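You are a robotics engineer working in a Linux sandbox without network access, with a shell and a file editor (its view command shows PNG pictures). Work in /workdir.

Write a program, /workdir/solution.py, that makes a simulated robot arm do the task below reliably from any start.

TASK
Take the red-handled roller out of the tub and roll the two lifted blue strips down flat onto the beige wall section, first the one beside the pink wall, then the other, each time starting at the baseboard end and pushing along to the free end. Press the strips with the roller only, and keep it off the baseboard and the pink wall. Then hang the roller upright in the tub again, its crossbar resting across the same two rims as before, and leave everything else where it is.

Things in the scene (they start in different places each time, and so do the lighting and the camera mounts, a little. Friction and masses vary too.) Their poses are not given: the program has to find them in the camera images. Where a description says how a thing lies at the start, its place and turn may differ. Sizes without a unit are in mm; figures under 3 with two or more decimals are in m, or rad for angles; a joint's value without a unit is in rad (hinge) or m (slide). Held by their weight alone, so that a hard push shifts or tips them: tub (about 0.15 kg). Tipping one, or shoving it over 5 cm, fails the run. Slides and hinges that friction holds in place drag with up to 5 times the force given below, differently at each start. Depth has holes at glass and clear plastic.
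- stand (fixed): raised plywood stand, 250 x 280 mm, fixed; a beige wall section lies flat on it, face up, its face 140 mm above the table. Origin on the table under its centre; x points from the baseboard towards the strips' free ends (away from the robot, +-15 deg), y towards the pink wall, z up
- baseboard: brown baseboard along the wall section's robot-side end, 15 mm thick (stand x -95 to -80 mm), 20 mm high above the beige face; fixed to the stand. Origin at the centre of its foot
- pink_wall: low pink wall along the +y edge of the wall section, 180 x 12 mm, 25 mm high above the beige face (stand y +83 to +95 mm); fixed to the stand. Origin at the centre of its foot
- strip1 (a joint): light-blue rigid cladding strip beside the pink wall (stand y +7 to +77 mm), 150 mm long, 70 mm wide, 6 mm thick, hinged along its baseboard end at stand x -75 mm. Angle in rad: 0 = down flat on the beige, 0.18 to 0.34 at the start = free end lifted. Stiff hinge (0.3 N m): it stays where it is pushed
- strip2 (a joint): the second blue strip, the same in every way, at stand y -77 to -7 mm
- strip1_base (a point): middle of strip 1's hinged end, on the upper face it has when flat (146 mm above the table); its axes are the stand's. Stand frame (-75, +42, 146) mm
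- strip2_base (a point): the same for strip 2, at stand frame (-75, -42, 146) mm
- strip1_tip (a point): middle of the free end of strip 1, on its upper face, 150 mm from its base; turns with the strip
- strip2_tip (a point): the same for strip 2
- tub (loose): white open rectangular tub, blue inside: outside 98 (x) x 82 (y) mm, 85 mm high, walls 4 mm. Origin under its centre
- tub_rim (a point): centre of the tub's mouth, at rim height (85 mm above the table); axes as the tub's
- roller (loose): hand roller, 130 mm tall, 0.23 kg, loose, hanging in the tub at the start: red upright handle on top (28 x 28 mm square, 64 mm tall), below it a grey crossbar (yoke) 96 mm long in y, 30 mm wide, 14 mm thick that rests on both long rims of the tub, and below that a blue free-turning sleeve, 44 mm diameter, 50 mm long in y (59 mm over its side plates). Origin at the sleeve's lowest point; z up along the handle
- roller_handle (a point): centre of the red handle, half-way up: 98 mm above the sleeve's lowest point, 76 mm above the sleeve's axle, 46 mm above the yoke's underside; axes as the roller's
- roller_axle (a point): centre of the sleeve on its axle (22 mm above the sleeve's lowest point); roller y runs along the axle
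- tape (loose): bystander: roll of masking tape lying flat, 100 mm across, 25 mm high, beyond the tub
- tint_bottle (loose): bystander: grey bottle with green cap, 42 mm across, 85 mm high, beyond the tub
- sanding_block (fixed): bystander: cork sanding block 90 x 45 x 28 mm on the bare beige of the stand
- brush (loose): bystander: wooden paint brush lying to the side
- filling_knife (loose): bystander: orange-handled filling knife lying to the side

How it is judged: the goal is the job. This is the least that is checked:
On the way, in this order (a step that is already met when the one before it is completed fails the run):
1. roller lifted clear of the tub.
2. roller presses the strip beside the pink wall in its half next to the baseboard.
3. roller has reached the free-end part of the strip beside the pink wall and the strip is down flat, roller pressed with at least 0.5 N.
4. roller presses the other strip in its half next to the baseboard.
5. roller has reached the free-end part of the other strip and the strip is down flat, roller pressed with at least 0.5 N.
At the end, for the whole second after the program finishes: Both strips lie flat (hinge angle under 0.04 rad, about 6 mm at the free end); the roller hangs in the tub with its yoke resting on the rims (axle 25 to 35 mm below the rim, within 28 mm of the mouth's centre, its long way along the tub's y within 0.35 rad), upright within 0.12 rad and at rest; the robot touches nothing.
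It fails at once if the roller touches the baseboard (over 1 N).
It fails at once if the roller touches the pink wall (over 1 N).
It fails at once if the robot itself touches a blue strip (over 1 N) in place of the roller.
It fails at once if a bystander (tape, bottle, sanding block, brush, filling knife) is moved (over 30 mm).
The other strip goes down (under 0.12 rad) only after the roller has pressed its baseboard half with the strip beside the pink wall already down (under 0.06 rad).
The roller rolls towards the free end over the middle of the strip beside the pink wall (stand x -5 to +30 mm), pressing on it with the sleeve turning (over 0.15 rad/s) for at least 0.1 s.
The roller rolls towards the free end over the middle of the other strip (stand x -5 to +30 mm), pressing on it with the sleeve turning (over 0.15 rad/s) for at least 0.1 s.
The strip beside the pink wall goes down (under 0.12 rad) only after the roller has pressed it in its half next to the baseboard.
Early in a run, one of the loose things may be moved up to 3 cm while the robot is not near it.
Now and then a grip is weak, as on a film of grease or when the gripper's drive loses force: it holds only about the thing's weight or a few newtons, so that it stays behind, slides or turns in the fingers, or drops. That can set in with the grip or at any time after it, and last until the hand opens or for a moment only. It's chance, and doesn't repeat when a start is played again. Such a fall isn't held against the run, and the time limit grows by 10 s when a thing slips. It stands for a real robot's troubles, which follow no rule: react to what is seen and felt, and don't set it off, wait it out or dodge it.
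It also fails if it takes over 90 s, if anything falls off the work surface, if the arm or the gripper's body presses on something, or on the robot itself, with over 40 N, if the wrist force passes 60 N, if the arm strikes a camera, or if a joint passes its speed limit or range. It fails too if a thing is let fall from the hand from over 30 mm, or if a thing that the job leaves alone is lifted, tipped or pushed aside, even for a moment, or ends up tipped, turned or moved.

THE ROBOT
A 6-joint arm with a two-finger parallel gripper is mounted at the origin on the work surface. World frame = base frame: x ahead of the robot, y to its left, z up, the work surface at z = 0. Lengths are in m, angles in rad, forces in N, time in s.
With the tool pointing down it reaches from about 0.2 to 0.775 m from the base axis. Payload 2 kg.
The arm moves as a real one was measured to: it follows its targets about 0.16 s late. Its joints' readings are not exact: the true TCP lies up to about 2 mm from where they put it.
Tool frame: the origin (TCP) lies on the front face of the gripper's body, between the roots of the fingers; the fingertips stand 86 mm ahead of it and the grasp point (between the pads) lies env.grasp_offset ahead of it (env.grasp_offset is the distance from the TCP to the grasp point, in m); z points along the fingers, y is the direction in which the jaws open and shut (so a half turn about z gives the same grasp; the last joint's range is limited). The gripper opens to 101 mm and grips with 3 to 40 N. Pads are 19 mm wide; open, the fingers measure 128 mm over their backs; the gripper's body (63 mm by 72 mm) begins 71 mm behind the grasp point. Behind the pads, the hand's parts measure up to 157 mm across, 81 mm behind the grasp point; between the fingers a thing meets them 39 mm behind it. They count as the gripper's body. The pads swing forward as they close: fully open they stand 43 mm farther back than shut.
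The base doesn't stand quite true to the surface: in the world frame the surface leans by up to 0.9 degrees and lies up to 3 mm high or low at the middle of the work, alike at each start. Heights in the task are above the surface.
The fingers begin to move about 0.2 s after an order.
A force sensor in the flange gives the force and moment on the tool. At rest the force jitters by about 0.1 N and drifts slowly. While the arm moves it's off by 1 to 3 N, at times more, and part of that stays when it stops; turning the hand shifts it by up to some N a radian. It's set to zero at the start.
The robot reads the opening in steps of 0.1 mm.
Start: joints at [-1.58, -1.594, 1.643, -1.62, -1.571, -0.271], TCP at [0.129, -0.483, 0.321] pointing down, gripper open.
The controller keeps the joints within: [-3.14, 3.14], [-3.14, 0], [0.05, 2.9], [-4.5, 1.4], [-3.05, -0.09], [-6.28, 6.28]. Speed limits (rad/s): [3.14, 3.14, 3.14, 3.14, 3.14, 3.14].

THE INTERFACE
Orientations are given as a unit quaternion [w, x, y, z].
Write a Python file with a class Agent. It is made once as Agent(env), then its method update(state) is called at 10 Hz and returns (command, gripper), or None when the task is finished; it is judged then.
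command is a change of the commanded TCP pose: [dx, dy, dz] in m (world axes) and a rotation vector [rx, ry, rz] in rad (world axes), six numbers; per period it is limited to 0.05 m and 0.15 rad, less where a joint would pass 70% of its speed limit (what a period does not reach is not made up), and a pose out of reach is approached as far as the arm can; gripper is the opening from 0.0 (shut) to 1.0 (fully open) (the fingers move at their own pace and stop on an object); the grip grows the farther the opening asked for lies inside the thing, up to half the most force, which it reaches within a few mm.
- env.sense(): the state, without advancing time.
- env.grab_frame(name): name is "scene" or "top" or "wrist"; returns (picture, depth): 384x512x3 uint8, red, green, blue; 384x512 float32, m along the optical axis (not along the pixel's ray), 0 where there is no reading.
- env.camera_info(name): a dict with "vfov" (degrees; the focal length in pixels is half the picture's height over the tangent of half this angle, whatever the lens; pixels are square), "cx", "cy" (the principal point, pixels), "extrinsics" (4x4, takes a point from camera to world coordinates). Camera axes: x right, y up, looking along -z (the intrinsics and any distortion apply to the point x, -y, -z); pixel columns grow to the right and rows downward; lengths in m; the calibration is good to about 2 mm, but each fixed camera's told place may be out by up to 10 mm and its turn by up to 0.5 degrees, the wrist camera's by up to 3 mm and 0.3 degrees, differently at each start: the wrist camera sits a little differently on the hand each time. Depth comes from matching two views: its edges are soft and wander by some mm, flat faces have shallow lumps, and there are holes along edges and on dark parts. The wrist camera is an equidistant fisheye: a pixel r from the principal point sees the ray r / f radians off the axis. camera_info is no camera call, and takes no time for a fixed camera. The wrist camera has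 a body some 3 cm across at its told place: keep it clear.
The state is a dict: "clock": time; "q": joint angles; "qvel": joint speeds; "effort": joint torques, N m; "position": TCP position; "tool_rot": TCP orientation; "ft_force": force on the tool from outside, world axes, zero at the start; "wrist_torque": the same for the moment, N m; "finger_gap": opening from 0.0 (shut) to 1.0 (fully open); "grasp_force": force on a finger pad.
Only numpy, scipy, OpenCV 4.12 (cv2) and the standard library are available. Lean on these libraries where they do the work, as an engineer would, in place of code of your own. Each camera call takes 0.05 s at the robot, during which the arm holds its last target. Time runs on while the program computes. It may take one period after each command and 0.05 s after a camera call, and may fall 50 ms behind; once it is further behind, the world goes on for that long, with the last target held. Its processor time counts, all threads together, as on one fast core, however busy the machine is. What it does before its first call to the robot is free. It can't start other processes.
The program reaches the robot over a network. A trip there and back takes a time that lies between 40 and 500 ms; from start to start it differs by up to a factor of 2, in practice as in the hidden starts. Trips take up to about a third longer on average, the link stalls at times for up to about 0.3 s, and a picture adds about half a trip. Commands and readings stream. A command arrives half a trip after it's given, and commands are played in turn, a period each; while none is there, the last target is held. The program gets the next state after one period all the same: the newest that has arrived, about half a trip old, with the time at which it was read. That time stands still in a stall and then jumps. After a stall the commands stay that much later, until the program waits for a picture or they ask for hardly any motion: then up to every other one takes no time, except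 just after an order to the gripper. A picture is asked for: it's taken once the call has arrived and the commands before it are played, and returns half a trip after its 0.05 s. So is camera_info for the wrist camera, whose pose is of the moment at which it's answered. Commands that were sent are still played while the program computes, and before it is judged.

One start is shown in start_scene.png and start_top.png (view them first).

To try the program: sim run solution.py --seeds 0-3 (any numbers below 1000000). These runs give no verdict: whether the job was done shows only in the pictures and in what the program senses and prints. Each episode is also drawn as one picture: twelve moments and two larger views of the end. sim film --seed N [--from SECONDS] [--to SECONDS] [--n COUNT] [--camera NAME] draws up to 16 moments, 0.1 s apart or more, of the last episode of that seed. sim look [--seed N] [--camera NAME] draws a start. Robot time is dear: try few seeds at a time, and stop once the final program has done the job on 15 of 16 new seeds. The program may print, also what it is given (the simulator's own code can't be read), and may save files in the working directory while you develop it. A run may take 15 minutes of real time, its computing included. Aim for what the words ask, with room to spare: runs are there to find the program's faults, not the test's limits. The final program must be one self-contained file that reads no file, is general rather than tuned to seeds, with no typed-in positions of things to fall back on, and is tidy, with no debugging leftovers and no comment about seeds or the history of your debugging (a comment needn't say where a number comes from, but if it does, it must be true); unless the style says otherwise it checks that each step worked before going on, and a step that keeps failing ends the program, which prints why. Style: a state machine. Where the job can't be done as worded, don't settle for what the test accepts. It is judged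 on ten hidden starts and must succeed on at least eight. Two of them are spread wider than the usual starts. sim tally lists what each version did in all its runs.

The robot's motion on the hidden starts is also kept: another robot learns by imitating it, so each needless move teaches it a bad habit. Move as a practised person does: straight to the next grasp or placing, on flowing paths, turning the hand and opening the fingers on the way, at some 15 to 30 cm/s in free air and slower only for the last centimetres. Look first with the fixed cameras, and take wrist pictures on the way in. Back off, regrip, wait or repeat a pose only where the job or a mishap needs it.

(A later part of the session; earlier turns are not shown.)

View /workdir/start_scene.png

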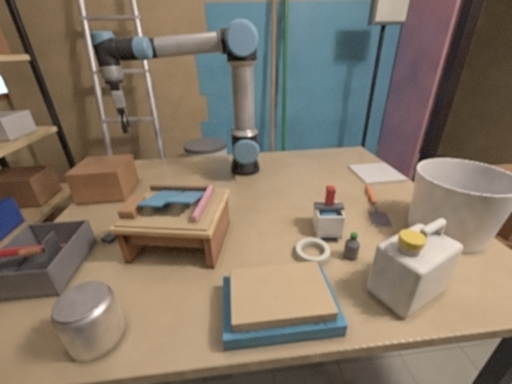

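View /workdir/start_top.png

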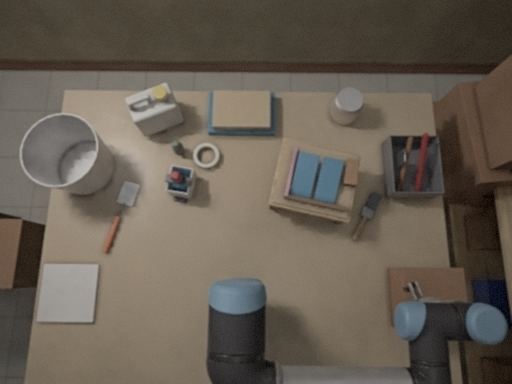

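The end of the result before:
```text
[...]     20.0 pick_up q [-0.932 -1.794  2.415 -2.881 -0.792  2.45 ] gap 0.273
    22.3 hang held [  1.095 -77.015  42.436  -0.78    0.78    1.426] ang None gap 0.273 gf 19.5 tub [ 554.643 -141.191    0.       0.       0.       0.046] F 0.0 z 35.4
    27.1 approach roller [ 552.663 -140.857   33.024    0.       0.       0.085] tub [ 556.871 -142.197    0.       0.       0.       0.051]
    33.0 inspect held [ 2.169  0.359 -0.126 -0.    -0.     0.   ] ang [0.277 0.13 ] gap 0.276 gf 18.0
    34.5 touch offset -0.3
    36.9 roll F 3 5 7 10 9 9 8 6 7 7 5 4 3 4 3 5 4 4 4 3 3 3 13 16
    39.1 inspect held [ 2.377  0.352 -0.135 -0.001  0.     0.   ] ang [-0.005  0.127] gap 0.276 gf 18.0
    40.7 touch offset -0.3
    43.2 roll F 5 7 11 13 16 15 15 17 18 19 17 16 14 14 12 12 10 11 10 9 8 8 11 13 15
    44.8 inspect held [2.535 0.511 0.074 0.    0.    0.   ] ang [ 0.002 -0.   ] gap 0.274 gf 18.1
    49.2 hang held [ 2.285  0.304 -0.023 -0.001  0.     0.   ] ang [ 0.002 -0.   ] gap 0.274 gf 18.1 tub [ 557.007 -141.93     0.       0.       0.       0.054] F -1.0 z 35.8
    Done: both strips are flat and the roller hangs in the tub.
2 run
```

```bash
cd /workdir; python3 - <<'E'
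import pickle,glob,numpy as np
for f in sorted(glob.glob('dev/r_*.pkl')):
    log,_=pickle.load(open(f,'rb'));o=[]
    for a,b in zip(log,log[1:]):
        if a['state']=='roll' and b['state']=='lift_off': o.append(round(146-b['on'][2]*1000,1))
    print(f[6:10],o,end='; ')
E
echo; cat solution.py
```

```text
0c39 [np.float64(0.5), np.float64(0.7)]; 275c [np.float64(2.6), np.float64(2.9)]; 39b9 []; 3d75 [np.float64(1.1), np.float64(1.0)]; 485b [np.float64(1.6), np.float64(1.8)]; 4968 [np.float64(2.6), np.float64(2.7)]; 4e3d [np.float64(0.9), np.float64(0.8)]; 533a [np.float64(0.8), np.float64(0.9)]; 546c [np.float64(1.8), np.float64(1.7)]; 5e9b [np.float64(1.2), np.float64(1.5)]; 73cf [np.float64(1.5), np.float64(1.3)]; 8280 [np.float64(1.6), np.float64(1.6)]; 85ce [np.float64(3.6), np.float64(0.6)]; 8d37 []; 9112 [np.float64(0.3), np.float64(0.6)]; a1d5 [np.float64(0.6), np.float64(0.7)]; a289 [np.float64(0.1), np.float64(0.1)]; af13 [np.float64(0.2), np.float64(0.2)]; b509 [np.float64(0.2), np.float64(-0.0)]; cdd1 []; cfa6 [np.float64(0.4), np.float64(0.4)]; d3e5 [np.float64(1.0), np.float64(1.0)]; df9b [np.float64(1.8), np.float64(1.8)]; f218 []; 
"""Roll two lifted cladding strips flat with a hand roller, then hang it up again.

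The program is a state machine.  Each state is a generator that yields one hand
pose per control period and returns the next state.  Poses are 4x4 matrices in
the table frame (z = 0 on the work surface) unless they are named otherwise.
"""
from enum import Enum, auto

import cv2
import numpy as np
from scipy.interpolate import make_interp_spline
from scipy.optimize import least_squares
from scipy.spatial.transform import Rotation, Slerp

PERIOD = 0.1
SETTLE_PERIODS = 2

# Roller, in its own frame.
SLEEVE_RADIUS = 0.022
YOKE_BOTTOM, YOKE_TOP, HANDLE_TOP = 0.052, 0.066, 0.130
HANDLE_MIDDLE = 0.098
GRASP_HEIGHT = 0.096

# Tub and stand, in their own frames.
RIM_HEIGHT = 0.085
HANG_HEIGHT = RIM_HEIGHT - YOKE_BOTTOM
FACE_HEIGHT, STRIP_TOP = 0.140, 0.146
HINGE_X, STRIP_LENGTH = -0.075, 0.150
STRIP_Y = (0.042, -0.042)
FLAT_ANGLE = 0.022

# A stroke: stand x of the axle where it starts, bears down, is flat and ends.
STROKE_X = (-0.047, -0.008, 0.050, 0.062)
STIFFNESS = 6000.0          # N/m, arm and grip in series
GRIP_STIFFNESS = 15000.0    # N/m, the part of it that the joints do not show
TOUCH_FORCE, START_FORCE, END_FORCE, MAX_FORCE = 3.0, 6.0, 13.0, 32.0

# Heights of the sleeve's lowest point while it is carried.
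CARRY_HEIGHT, STAND_HOVER, TUB_HOVER = 0.225, 0.200, 0.125
# Heights of the TCP.
LOOK_HEIGHT, SEARCH_HEIGHT = 0.310, 0.400

FAST, NEAR, ROLLING, SLOW, CREEP = 0.27, 0.14, 0.055, 0.04, 0.003   # m/s
TURN_SPEED = 0.9                                                    # rad/s
OPEN, NARROW, SHUT = 0.65, 0.52, 0.0
HANDLE_GAP = 0.277          # finger gap with the pads flat on the handle
FIRM_GRIP = 11.0            # N on a pad
MAX_TRIES = 4

# Angles between hand and handle for taking up a fallen roller: those with which
# it can be hung up directly, and those that only serve to move it.
HANGING_SLANTS = (0.85, 1.0, 1.15)
MOVING_SLANTS = (1.35, 1.57, 1.8, 2.05, 2.3)

# Hand pointing down, jaws along x, wrist camera on the -y side.
HAND_DOWN = np.array([[0.0, -1, 0], [-1, 0, 0], [0, 0, -1]])


# ---------------------------------------------------------------- geometry

def pose(position=(0, 0, 0), rotation=np.eye(3)):
    matrix = np.eye(4)
    matrix[:3, :3], matrix[:3, 3] = rotation, position
    return matrix


def turn(rotvec):
    return Rotation.from_rotvec(rotvec).as_matrix()


def upright(position, yaw):
    return pose(position, turn([0, 0, yaw]))


def inverse(matrix):
    return np.linalg.inv(matrix)


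def apply(matrix, points):
    return np.asarray(points) @ matrix[:3, :3].T + matrix[:3, 3]


def heading(matrix):
    """Yaw of a frame, taken from its y axis."""
    return np.arctan2(-matrix[0, 1], matrix[1, 1])


def tilt(matrix):
    return np.arccos(np.clip(matrix[2, 2], -1, 1))


def rotation_between(start, end):
    return Rotation.from_matrix(end[:3, :3] @ start[:3, :3].T).as_rotvec()


def raised(matrix, height):
    return pose((0, 0, height)) @ matrix


def at_height(matrix, height):
    return raised(matrix, height - matrix[2, 3])


def backed_off(hand, distance):
    return hand @ pose((0, 0, -distance))


def stood_upright(roller):
    """The upright roller pose, facing away from the robot, that has its handle in the same place."""
    return upright(apply(roller, (0, 0, GRASP_HEIGHT)) - (0, 0, GRASP_HEIGHT), np.arctan(np.tan(heading(roller))))


def blend(start, end, share):
    return pose(start[:3, 3] + share * (end[:3, 3] - start[:3, 3]),
                turn(share * rotation_between(start, end)) @ start[:3, :3])


def aligning(source, goal):
    """The smallest rotation that takes one direction to another."""
    return Rotation.align_vectors([goal], [source])[0].as_matrix()


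def hand_yaw(hand):
    """How far a hand, once it points down, is turned from HAND_DOWN."""
    return heading(aligning(hand[:3, 2], (0, 0, -1)) @ hand[:3, :3] @ HAND_DOWN.T)


def hand_down(position, yaw):
    return upright(position, yaw) @ pose(rotation=HAND_DOWN)


def within_reach(hand):
    """Whether the elbow is neither stretched nor folded up for this hand pose."""
    shoulder_height, side_offset, wrist_link, tool_length = 0.1625, 0.1333, 0.0997, 0.247
    wrist = backed_off(hand, tool_length)[:3, 3]
    outwards = np.sqrt(max(wrist[:2] @ wrist[:2] - side_offset ** 2, 0))
    bearing = np.arctan2(wrist[1], wrist[0]) - np.arctan2(side_offset, outwards)
    lean = np.arctan2(hand[:2, 2] @ (np.cos(bearing), np.sin(bearing)), -hand[2, 2])
    span = np.hypot(outwards - wrist_link * np.cos(lean), wrist[2] - shoulder_height - wrist_link * np.sin(lean))
    return outwards > 0.12 and 0.22 < span < 0.80


def flowing_path(start, legs, window):
    """Poses, one a period, along (pose, speed) legs with rounded corners and soft ends."""
    poses, times = [start], [0.0]
    for goal, speed in legs:
        times.append(times[-1] + max(np.linalg.norm(goal[:3, 3] - poses[-1][:3, 3]) / speed,
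                                     np.linalg.norm(rotation_between(poses[-1], goal)) / TURN_SPEED, 1e-3))
        poses.append(goal)
    poses = np.array(poses)
    clock = np.clip(np.arange(2 - window, np.ceil(times[-1] / PERIOD) + window) * PERIOD, 0, times[-1])
    positions = make_interp_spline(times, poses[:, :3, 3], k=1)(clock)
    rotations = Slerp(times, Rotation.from_matrix(poses[:, :3, :3]))(clock)
    weights = np.hanning(window + 2)[1:-1]
    return [pose(np.average(positions[i:i + window], axis=0, weights=weights),
                 rotations[i:i + window].mean(weights).as_matrix())
            for i in range(len(clock) - window + 1)]


def sleeve_height(x, angle):
    """Stand z of the sleeve's lowest point when it rests on a strip with its axle at stand x."""
    return STRIP_TOP + (x - HINGE_X) * np.tan(angle) + SLEEVE_RADIUS * (1 / np.cos(angle) - 1)


# ---------------------------------------------------------------- shapes

def box_distance(points, centre, size):
    excess = np.abs(points - centre) - np.divide(size, 2)
    return np.linalg.norm(np.maximum(excess, 0), axis=1) + np.minimum(excess.max(axis=1), 0)


def handle_distance(points):
    return box_distance(points, (0, 0, HANDLE_MIDDLE), (0.028, 0.028, 0.064))


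def roller_distance(points):
    yoke = box_distance(points, (0, 0, (YOKE_BOTTOM + YOKE_TOP) / 2), (0.030, 0.096, 0.014))
    radial = np.hypot(points[:, 0], points[:, 2] - SLEEVE_RADIUS)
    sleeve = np.maximum(radial - SLEEVE_RADIUS, np.abs(points[:, 1]) - 0.027)
    return np.minimum.reduce([handle_distance(points), yoke, sleeve])


def rim_distance(points):
    """Seen from above, to the middle line of the tub's rim."""
    return box_distance(points[:, :2], (0, 0), (0.094, 0.078))


def strip_distance(points, side, angle):
    local = (points - (HINGE_X, STRIP_Y[side], STRIP_TOP)) @ turn([0, -angle, 0])
    return box_distance(local, (STRIP_LENGTH / 2, 0, -0.003), (STRIP_LENGTH, 0.070, 0.006))


def lowest_point(roller):
    """Height of the lowest point of a roller in any attitude."""
    x, y, z = roller[2, :3]
    handle = HANDLE_TOP * z - 0.014 * (abs(x) + abs(y))
    yoke = min(YOKE_BOTTOM * z, YOKE_TOP * z) - 0.015 * abs(x) - 0.048 * abs(y)
    sleeve = SLEEVE_RADIUS * (z - np.hypot(x, z)) - 0.03 * abs(y)
    return roller[2, 3] + min(handle, yoke, sleeve)


def hand_fits(hand, obstacles):
    """Whether the arm reaches the pose, with pads, links, body and camera clear of the points."""
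    if not within_reach(hand):
        return False
    local = apply(inverse(hand), obstacles)
    local = local[np.abs(local[:, 1]) < 0.065]
    local[:, 1] = np.abs(local[:, 1])
    parts = (((0, 0.028, 0.06), (0.02, 0.028, 0.048)), ((0, 0, 0.012), (0.036, 0.124, 0.066)),
             ((0, 0, -0.05), (0.07, 0.08, 0.1)), ((0.03, 0, -0.19), (0.16, 0.1, 0.24)))
    return sum(np.sum(box_distance(local, *part) < 0) for part in parts) < 6


def way_down(grasp):
    """Two poses that lead from above to a slanted grasp: hand still vertical, hand slanted."""
    entry = raised(grasp, 0.06)
    return hand_down((*grasp[:2, 3], max(entry[2, 3] + 0.05, LOOK_HEIGHT)), hand_yaw(grasp)), entry


def way_is_clear(grasp, obstacles):
    above, entry = way_down(grasp)
    return grasp[2, 2] < -0.6 and all(
        hand_fits(hand, obstacles) for hand in (grasp, blend(grasp, entry, 0.5), entry, blend(entry, above, 0.5)))


# ---------------------------------------------------------------- perception

def thin(points, count):
    return points[np.linspace(0, len(points) - 1, min(count, len(points))).astype(int)]


def robust_fit(residuals, start, steps, noise=0.0015):
    """Least squares that first pulls in from afar, then ignores what does not fit."""
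    values = np.array(start, float)
    for loss, scale in (("soft_l1", 2 * noise), ("cauchy", noise)):
        values = least_squares(residuals, values, loss=loss, f_scale=scale, x_scale=steps,
                               ftol=1e-3, max_nfev=20).x
    return values


class View:
    """The coloured points of one picture."""

    def __init__(self, picture, depth, rays, camera, edge_jump):
        jump = cv2.morphologyEx(cv2.medianBlur(depth, 3), cv2.MORPH_GRADIENT, np.ones((3, 3)))
        valid = (depth > 0) & (depth < 2.0) & (jump < edge_jump)
        self.points = apply(camera, rays[valid] * depth[valid, None])
        hue, saturation, value = cv2.cvtColor(picture, cv2.COLOR_RGB2HSV)[valid].T
        self.red = ((hue < 6) | (hue > 172)) & (saturation > 95) & (value > 35)
        self.blue = (hue > 88) & (hue < 115) & (saturation > 35) & (value > 45)

    def transform(self, matrix):
        self.points = apply(matrix, self.points)

    def between(self, low, high):
        return (self.points[:, 2] > low) & (self.points[:, 2] < high)

    def around(self, centre, radius):
        return np.hypot(self.points[:, 0] - centre[0], self.points[:, 1] - centre[1]) < radius


def pixel_rays(info, fisheye):
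    """Per pixel, the camera-frame point at unit depth."""
    focal = 192 / np.tan(np.radians(info["vfov"]) / 2)
    x, y = np.meshgrid((np.arange(512) - info["cx"]) / focal, (np.arange(384) - info["cy"]) / focal)
    if fisheye:
        angle = np.maximum(np.hypot(x, y), 1e-9)
        x, y = x * np.tan(angle) / angle, y * np.tan(angle) / angle
    return np.dstack([x, -y, -np.ones_like(x)])


def fit_table(view):
    """Frame of the work surface in the frame of the view's points."""
    points = thin(view.points[view.between(-0.03, 0.03) & view.around((0.45, 0), 0.6)], 3000)
    design = np.column_stack([points[:, :2], np.ones(len(points))])
    near = np.ones(len(points), bool)
    for gate in (0.012, 0.006, 0.004, 0.003):
        plane = np.linalg.lstsq(design[near], points[near, 2], rcond=None)[0]
        near = np.abs(design @ plane - points[:, 2]) < gate
    return pose((0, 0, plane[2]), turn([plane[1], -plane[0], 0]))


def clusters(points, cell=0.012):
    """Split points into groups that hang together when seen from above, largest first."""
    if not len(points):
        return []
    index = ((points[:, :2] - points[:, :2].min(axis=0)) / cell).astype(int)
    grid = np.zeros(index.max(axis=0) + 1, np.uint8)
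    grid[tuple(index.T)] = 1
    labels = cv2.connectedComponents(grid)[1][tuple(index.T)]
    return sorted((points[labels == label] for label in np.unique(labels)), key=len, reverse=True)


def spot_stand(view):
    """Rough stand pose from the outline of the two blue strips."""
    blue = view.points[view.blue & view.between(0.135, 0.21) & view.around((0.5, 0), 0.6)]
    for group in clusters(blue, 0.025):
        centre, size, angle = cv2.minAreaRect(group[:, :2].astype(np.float32) * 1000)
        if 120 < min(size) and max(size) < 200:
            yaw = (np.radians(angle) + np.pi / 4) % (np.pi / 2) - np.pi / 4
            return upright((centre[0] / 1000, centre[1] / 1000, 0), yaw)
    return None


def spot_hanging_roller(view, stand):
    """Rough pose of the roller in the tub: a small red top with a crossbar below it."""
    beside_stand = np.abs(apply(inverse(stand), view.points)[:, :2]).max(axis=1) > 0.13
    red = view.points[view.red & view.between(0.135, 0.185) & beside_stand & view.around((0, 0), 0.8)]
    for group in clusters(red):
        top = group[group[:, 2] > np.percentile(group[:, 2], 90) - 0.008]
        centre = top.mean(axis=0)
        yoke = view.points[view.between(0.091, 0.108) & view.around(centre, 0.058)]
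        if len(top) < 4 or len(yoke) < 20 or centre[2] < 0.148 or np.ptp(top[:, :2], axis=0).max() > 0.06:
            continue
        offsets = yoke[:, :2] - centre[:2]
        across = np.linalg.eigh(offsets.T @ offsets)[1][:, 0]
        return upright((*centre[:2], HANG_HEIGHT), np.arctan(across[1] / across[0]))
    return None


def fit_pose(distances, guess):
    """Refine a roller pose so that `distances(inverse pose)` vanish; also the share that do."""
    pivot = pose((0, 0, HANDLE_MIDDLE))

    def placed(values):
        return guess @ pivot @ pose(values[:3], turn(values[3:])) @ inverse(pivot)

    def residuals(values):
        return distances(inverse(placed(values)))

    values = robust_fit(residuals, np.zeros(6), [0.01] * 3 + [0.2] * 3)
    return placed(values), np.mean(np.abs(residuals(values)) < 0.003)


def fit_roller(red, body, guess):
    """Roller pose from red handle points and other points on it; None if they do not match."""
    if len(red) < 30 or len(body) < 30:
        return None
    red, body = thin(red, 250), thin(body, 350)

    def distances(local):
        return np.r_[handle_distance(apply(local, red)), roller_distance(apply(local, body))]

    roller = guess
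    for _ in range(3):      # the handle's top tells how far the guess has slid along the handle
        slide = np.percentile(apply(inverse(roller), red)[:, 2], 95) - HANDLE_TOP
        roller, share = fit_pose(distances, roller @ pose((0, 0, slide)))
        if abs(slide) < 0.004:
            break
    return roller if share > 0.7 else None


def fit_hanging_roller(view, guess):
    near = view.around(guess[:3, 3], 0.062) & view.between(RIM_HEIGHT + 0.008, 0.18)
    return fit_roller(view.points[near & view.red], view.points[near & ~view.red], guess)
< truncated lines 357-697 >
...             if (abs(hand_yaw(grasp) + yaw) < 3 and way_is_clear(shift @ grasp, things)
                        and self.slanted_grasp(shift @ self.roller, HANGING_SLANTS[:1], things) is not None):
                    return shift @ grasp
        return None

    def holding_at(self, roller):
        """Hand pose that puts the held roller at the given pose."""
        return roller @ inverse(self.in_hand)

    def over_strip(self, x, height):
        return self.holding_at(self.stand @ pose((x, STRIP_Y[self.side], height)))

    def over_tub(self, height):
        """Of the two ways round to hang the roller, the one that suits the hand."""
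        def awkwardness(hand):
            if hand[2, 2] < -0.9:
                return abs(hand_yaw(hand))
            if not within_reach(at_height(hand, LOOK_HEIGHT)):
                return np.inf
            wrist = apply(hand, (0, 0, -0.15))[:2]
            return abs(np.linalg.norm(wrist) - 0.48) - min(np.linalg.norm(wrist - self.stand[:2, 3]), 0.28)

        return min((self.holding_at(self.tub @ upright((0, 0, height), yaw)) for yaw in (0, np.pi)),
                   key=awkwardness)

    def on_stand(self, hand):
        """Stand-frame position of the held roller for a hand pose."""
        return (inverse(self.stand) @ hand @ self.in_hand)[:3, 3]

    def from_tub(self, position):
        return np.linalg.norm(position[:2] - self.tub[:2, 3])

    # ------------------------------------------------------------ states

    def survey(self):
        """Find the stand and the roller with a fixed camera."""
        info = self.env.camera_info("wrist")
        self.rays = pixel_rays(info, True)
        self.hand_eye = inverse(self.world_hand()) @ info["extrinsics"]
        for name in ("top", "scene"):
            view = self.look_fixed(name)
            if self.stand is None:
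                self.stand = spot_stand(view)
            if self.stand is not None:
                self.roller = spot_hanging_roller(view, self.stand)
            if self.roller is not None:
                self.clutter = view.points[view.between(0, 0.25) & view.around((0, 0), 0.9)]
                return State.APPROACH
        self.failed("the stand and the roller are not both in view")
        yield from self.hold()
        return State.SURVEY

    def approach(self):
        """Bring the open hand over the roller and measure the roller and the tub."""
        self.opening = OPEN
        yield from self.move((at_height(self.grasp_pose(self.roller), LOOK_HEIGHT), FAST), window=7)
        view = yield from self.look()
        if self.tub is None:
            level = fit_table(view)
            self.table = self.table @ level
            view.transform(inverse(level))
        guess = spot_hanging_roller(view, self.stand)
        roller = None if guess is None else fit_hanging_roller(view, guess)
        tub = None if roller is None else fit_tub(view, roller)
        if tub is None or tilt(roller) > 0.1:
            self.failed("the roller is not seen hanging in the tub")
            return State.SURVEY if self.tub is None else State.SEARCH
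        self.roller, self.tub = stood_upright(roller), tub
        return State.GRASP

    def grasp(self):
        """Close the jaws on the handle, along the rolling direction."""
        grasp = self.grasp_pose(self.roller)
        lead = np.clip(self.commanded[2, 3] - grasp[2, 3], 0.008, 0.055)
        held = yield from self.close_on(grasp, (backed_off(grasp, lead), NEAR), (backed_off(grasp, 0.008), NEAR))
        return State.CARRY if held else State.APPROACH

    def carry(self):
        """Lift the roller out of the tub and take it over the baseboard end of the next strip."""
        start = self.commanded
        clear = raised(start, max(TUB_HOVER - self.roller[2, 3], 0.04))
        if all(self.rolled):
            yield from self.move((clear, NEAR))
            return State.BRING_BACK
        above = self.over_strip(STROKE_X[0], CARRY_HEIGHT)
        crest = at_height(blend(clear, above, 0.1), max(above[2, 3], clear[2, 3]))
        for goal in self.path((clear, 0.18), (crest, FAST), (blend(crest, above, 0.8), FAST),
                              (self.over_strip(STROKE_X[0], STAND_HOVER + 0.01), NEAR), window=7):
            yield from self.step(goal)
            if self.grip_weak and self.from_tub(goal[:3, 3]) < 0.04:
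                self.failed("the grip is weak")
                yield from self.brake()
                return State.HANG if goal[2, 3] < clear[2, 3] else State.BRING_BACK
        return State.INSPECT

    def inspect(self):
        """Over the stand: measure the roller in the hand and the strips, and choose what is next."""
        view = yield from self.look()
        if not self.measure_held(view):
            self.failed("the roller is not seen in the hand")
            return State.INSPECT
        if self.angles is None:
            self.stand, self.angles = fit_stand(view, self.stand) or (self.stand, None)
            if self.angles is None:
                self.failed("the strips are not seen")
                return State.INSPECT
        else:
            self.check_strips(stand_points(view, self.stand)[0])
        if all(self.rolled):
            return State.BRING_BACK
        if not self.well_seated():
            self.failed("the roller has slipped in the hand")
            return State.BRING_BACK
        return State.TOUCH

    def check_strips(self, blue):
        for side in (0, 1):
            angle = strip_angle(blue, side)
            if angle is not None:
                self.angles[side] = angle
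            if self.rolled[side] and self.angles[side] > FLAT_ANGLE:
                self.failed(f"strip {side + 1} is not seen to be flat")
                self.rolled[side] = False

    def touch(self):
        """Set the roller down at the baseboard end of the strip."""
        x = STROKE_X[0]
        seen = sleeve_height(x, self.angles[self.side])
        yield from self.move((self.over_strip(x, STAND_HOVER - 0.005), NEAR),
                             (self.over_strip(x, seen + 0.006), NEAR), (self.over_strip(x, seen - 0.0004), SLOW))
        for depth in np.arange(0.0004, 0.012, CREEP * PERIOD):
            offset = self.on_stand(self.hand)[2] - seen
            if self.press > (TOUCH_FORCE if offset < 0.003 else END_FORCE):
                self.contact_offset = offset + self.press / GRIP_STIFFNESS
                return State.ROLL
            yield from self.step(self.over_strip(x, seen - depth))
        self.failed("the roller does not meet the strip")
        return State.LIFT_OFF

    def roll(self):
        """Push along the strip: follow its slope, then bear it down where the lever is long."""
        start, bear, flat, end = STROKE_X
        seen_angle = self.angles[self.side]
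        depth = sleeve_height(start, seen_angle) + self.contact_offset - self.on_stand(self.commanded)[2]
        first_angle = seen_angle - max(depth, START_FORCE / STIFFNESS) / (start - HINGE_X + 0.008)
        last_angle = -END_FORCE / STIFFNESS / (end - HINGE_X)
        relief = 0.0
        for along in flowing_path(pose((start, 0, 0)), [(pose((end, 0, 0)), ROLLING)], 3):
            x = along[0, 3]
            share = (1 - np.cos(np.pi * np.clip((x - bear) / (flat - bear), 0, 1))) / 2
            angle = first_angle + share * (last_angle - first_angle)
            if self.press > MAX_FORCE:
                relief += 0.0005
            yield from self.step(self.over_strip(x, sleeve_height(x, angle) + self.contact_offset + relief))
            if self.grip_weak and x > start + 0.02:     # far enough from the baseboard to ease the grip
                return State.REGRIP
        yield from self.wait_for(lambda: self.on_stand(self.hand)[0] > end - 0.008, 1.5)
        for _ in range(round(0.008 / (CREEP * PERIOD))):
            if self.press > END_FORCE - 4:
                self.rolled[self.side] = True
                break
            yield from self.step(raised(self.commanded, -CREEP * PERIOD))
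        else:
            self.failed("the roller does not bear on the free end")
        pushed_into_hand = self.on_stand(self.hand)[2] < STRIP_TOP - 0.004
        return State.REGRIP if self.grip_weak or pushed_into_hand else State.LIFT_OFF

    def lift_off(self):
        """Leave the strip, towards the next baseboard end if there is one to go to."""
        x, y, _ = self.on_stand(self.commanded)
        if all(self.rolled):
            yield from self.move((self.holding_at(self.stand @ pose((x, y, STAND_HOVER))), NEAR))
        else:
            back = self.holding_at(self.stand @ pose((max(x - 0.025, STROKE_X[0]), y, STAND_HOVER)))
            yield from self.move((back, NEAR), (self.over_strip(STROKE_X[0], STAND_HOVER), 0.2))
        return State.INSPECT

    def bring_back(self):
        """Carry the roller back over the tub."""
        start, hover = self.commanded, self.over_tub(TUB_HOVER)
        legs = [(hover, 0.2)]
        if self.from_tub((start @ self.in_hand)[:3, 3]) > 0.06:
            height = self.over_tub(STAND_HOVER + 0.015)[2, 3]
            legs = [(at_height(blend(start, hover, share), height), FAST) for share in (0.1, 0.93)] + legs
        yield from self.move(*legs, window=7)
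        return State.HANG

    def hang(self):
        """Measure the held roller and the tub, then lower the crossbar onto the rims."""
        view = yield from self.look()
        tub = fit_tub(view, self.tub)
        if tub is None or not self.measure_held(view):
            self.failed("the roller and the tub are not both seen")
            return State.BRING_BACK
        self.tub = tub
        roller = self.hand @ self.in_hand
        if not hangs_in(tub, roller):
            lined_up = self.over_tub(np.clip(roller[2, 3], HANG_HEIGHT + 0.008, RIM_HEIGHT + 0.015))
            yield from self.move((lined_up, NEAR), (self.over_tub(HANG_HEIGHT + 0.008), 0.12),
                                 (self.over_tub(HANG_HEIGHT), SLOW))
            if not (yield from self.wait_for(lambda: self.arrived(0.004), 1.5)) or self.press > MAX_FORCE:
                self.failed("the roller does not go down into the tub")
                return State.BRING_BACK
            roller = self.commanded @ self.in_hand
        self.roller = stood_upright(roller)
        return State.RELEASE

    def release(self):
        """Let go; unless the roller is to be taken again at once, draw off and check how it hangs."""
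        slanted = self.commanded[2, 2] > -0.9
        yield from self.let_go(OPEN)
        if not all(self.rolled) and not slanted:
            return State.GRASP
        yield from self.move((backed_off(self.commanded, 0.08), 0.2))
        if not all(self.rolled):
            return State.APPROACH
        view = yield from self.look()
        roller, tub = fit_hanging_roller(view, self.roller), fit_tub(view, self.tub)
        if roller is not None and tub is not None and hangs_in(tub, roller):
            return State.DONE
        self.failed("the roller does not hang properly")
        return State.APPROACH

    # ------------------------------------------------------------ states after a mishap

    def regrip(self):
        """While the strip carries the roller, ease the fingers and grip it afresh."""
        self.failed("the grip gives way on the strip")
        yield from self.step(raised(self.commanded, 0.002))
        self.opening = HANDLE_GAP + 0.05
        yield from self.wait_for(lambda: self.sensed["grasp_force"] < 1.0, 1.2)
        self.opening = SHUT
        firm = yield from self.wait_for(lambda: not self.grip_weak, 1.8)
        return State.LIFT_OFF if firm else State.REGRIP

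    def recover(self):
        """The roller has left the hand: open, and look for it where it was let go."""
        position = (self.hand @ self.in_hand)[:3, 3]
        self.in_hand, self.opening = None, OPEN
        yield from self.brake()
        if self.from_tub(position) < 0.03 and self.commanded[2, 2] < -0.9:
            self.roller = raised(self.tub, HANG_HEIGHT)
            return State.APPROACH
        self.roller = pose(position)
        return State.SEARCH

    def search(self):
        """Find the roller wherever it lies."""
        near = self.roller[:3, 3]
        above = hand_down((*near[:2], SEARCH_HEIGHT), 0.0)
        rise = at_height(self.commanded, max(self.commanded[2, 3], LOOK_HEIGHT))
        yield from self.move((rise, 0.2), (above, FAST), window=7)
        view = yield from self.look()
        roller = locate_roller(view, near)
        if roller is None:
            self.failed("the roller is not found")
            for name in ("top", "scene"):
                groups = handle_like(self.look_fixed(name), near, 8)
                if groups:
                    self.roller = pose(groups[0].mean(axis=0))
                    break
            return State.SEARCH
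        if roller[1, 1] < 0:
            roller = roller @ upright((0, 0, 0), np.pi)
        self.roller = roller
        if tilt(roller) < 0.6:
            return State.GRASP
        points = view.points[view.around(roller[:3, 3], 0.45) & view.between(-0.01, 0.25)]
        self.obstacles = thin(points[roller_distance(apply(inverse(roller), points)) > 0.006], 20000)
        return State.PICK_UP

    def pick_up(self):
        """Take a fallen roller by its handle; turn it upright over the tub, or first move it to a better place."""
        grasp, place = self.slanted_grasp(self.roller, HANGING_SLANTS, self.obstacles), None
        if grasp is None:
            self.failed("the roller lies awkwardly")
            grasp = self.slanted_grasp(self.roller, MOVING_SLANTS, self.obstacles)
            place = None if grasp is None else self.clear_place(grasp)
            if place is None:
                raise GiveUp("the roller lies where the hand cannot get at it")
        above, entry = way_down(grasp)
        self.opening = NARROW
        if not (yield from self.close_on(grasp, (above, FAST), (entry, 0.2), (raised(grasp, 0.008), NEAR))):
            yield from self.move((entry, NEAR), (above, 0.2))
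            return State.SEARCH
        goal = self.over_tub(TUB_HOVER) if place is None else place
        high = at_height(above, SEARCH_HEIGHT)
        over = hand_down((*goal[:2, 3], SEARCH_HEIGHT), hand_yaw(goal))
        halfway = hand_down((high[:3, 3] + over[:3, 3]) / 2, (hand_yaw(grasp) + hand_yaw(goal)) / 2)
        legs = [(entry, 0.1), (above, 0.2), (high, 0.2), (halfway, FAST), (over, FAST)]
        if place is None:
            yield from self.move(*legs, (raised(goal, 0.05), 0.2), (goal, NEAR), window=7)
            return State.HANG
        above, entry = way_down(place)
        yield from self.move(*legs, (above, 0.2), (entry, 0.2), (raised(place, 0.01), NEAR), (place, SLOW))
        self.roller = place @ self.in_hand
        yield from self.let_go(NARROW)
        yield from self.move((entry, NEAR), (above, 0.2))
        return State.SEARCH
```

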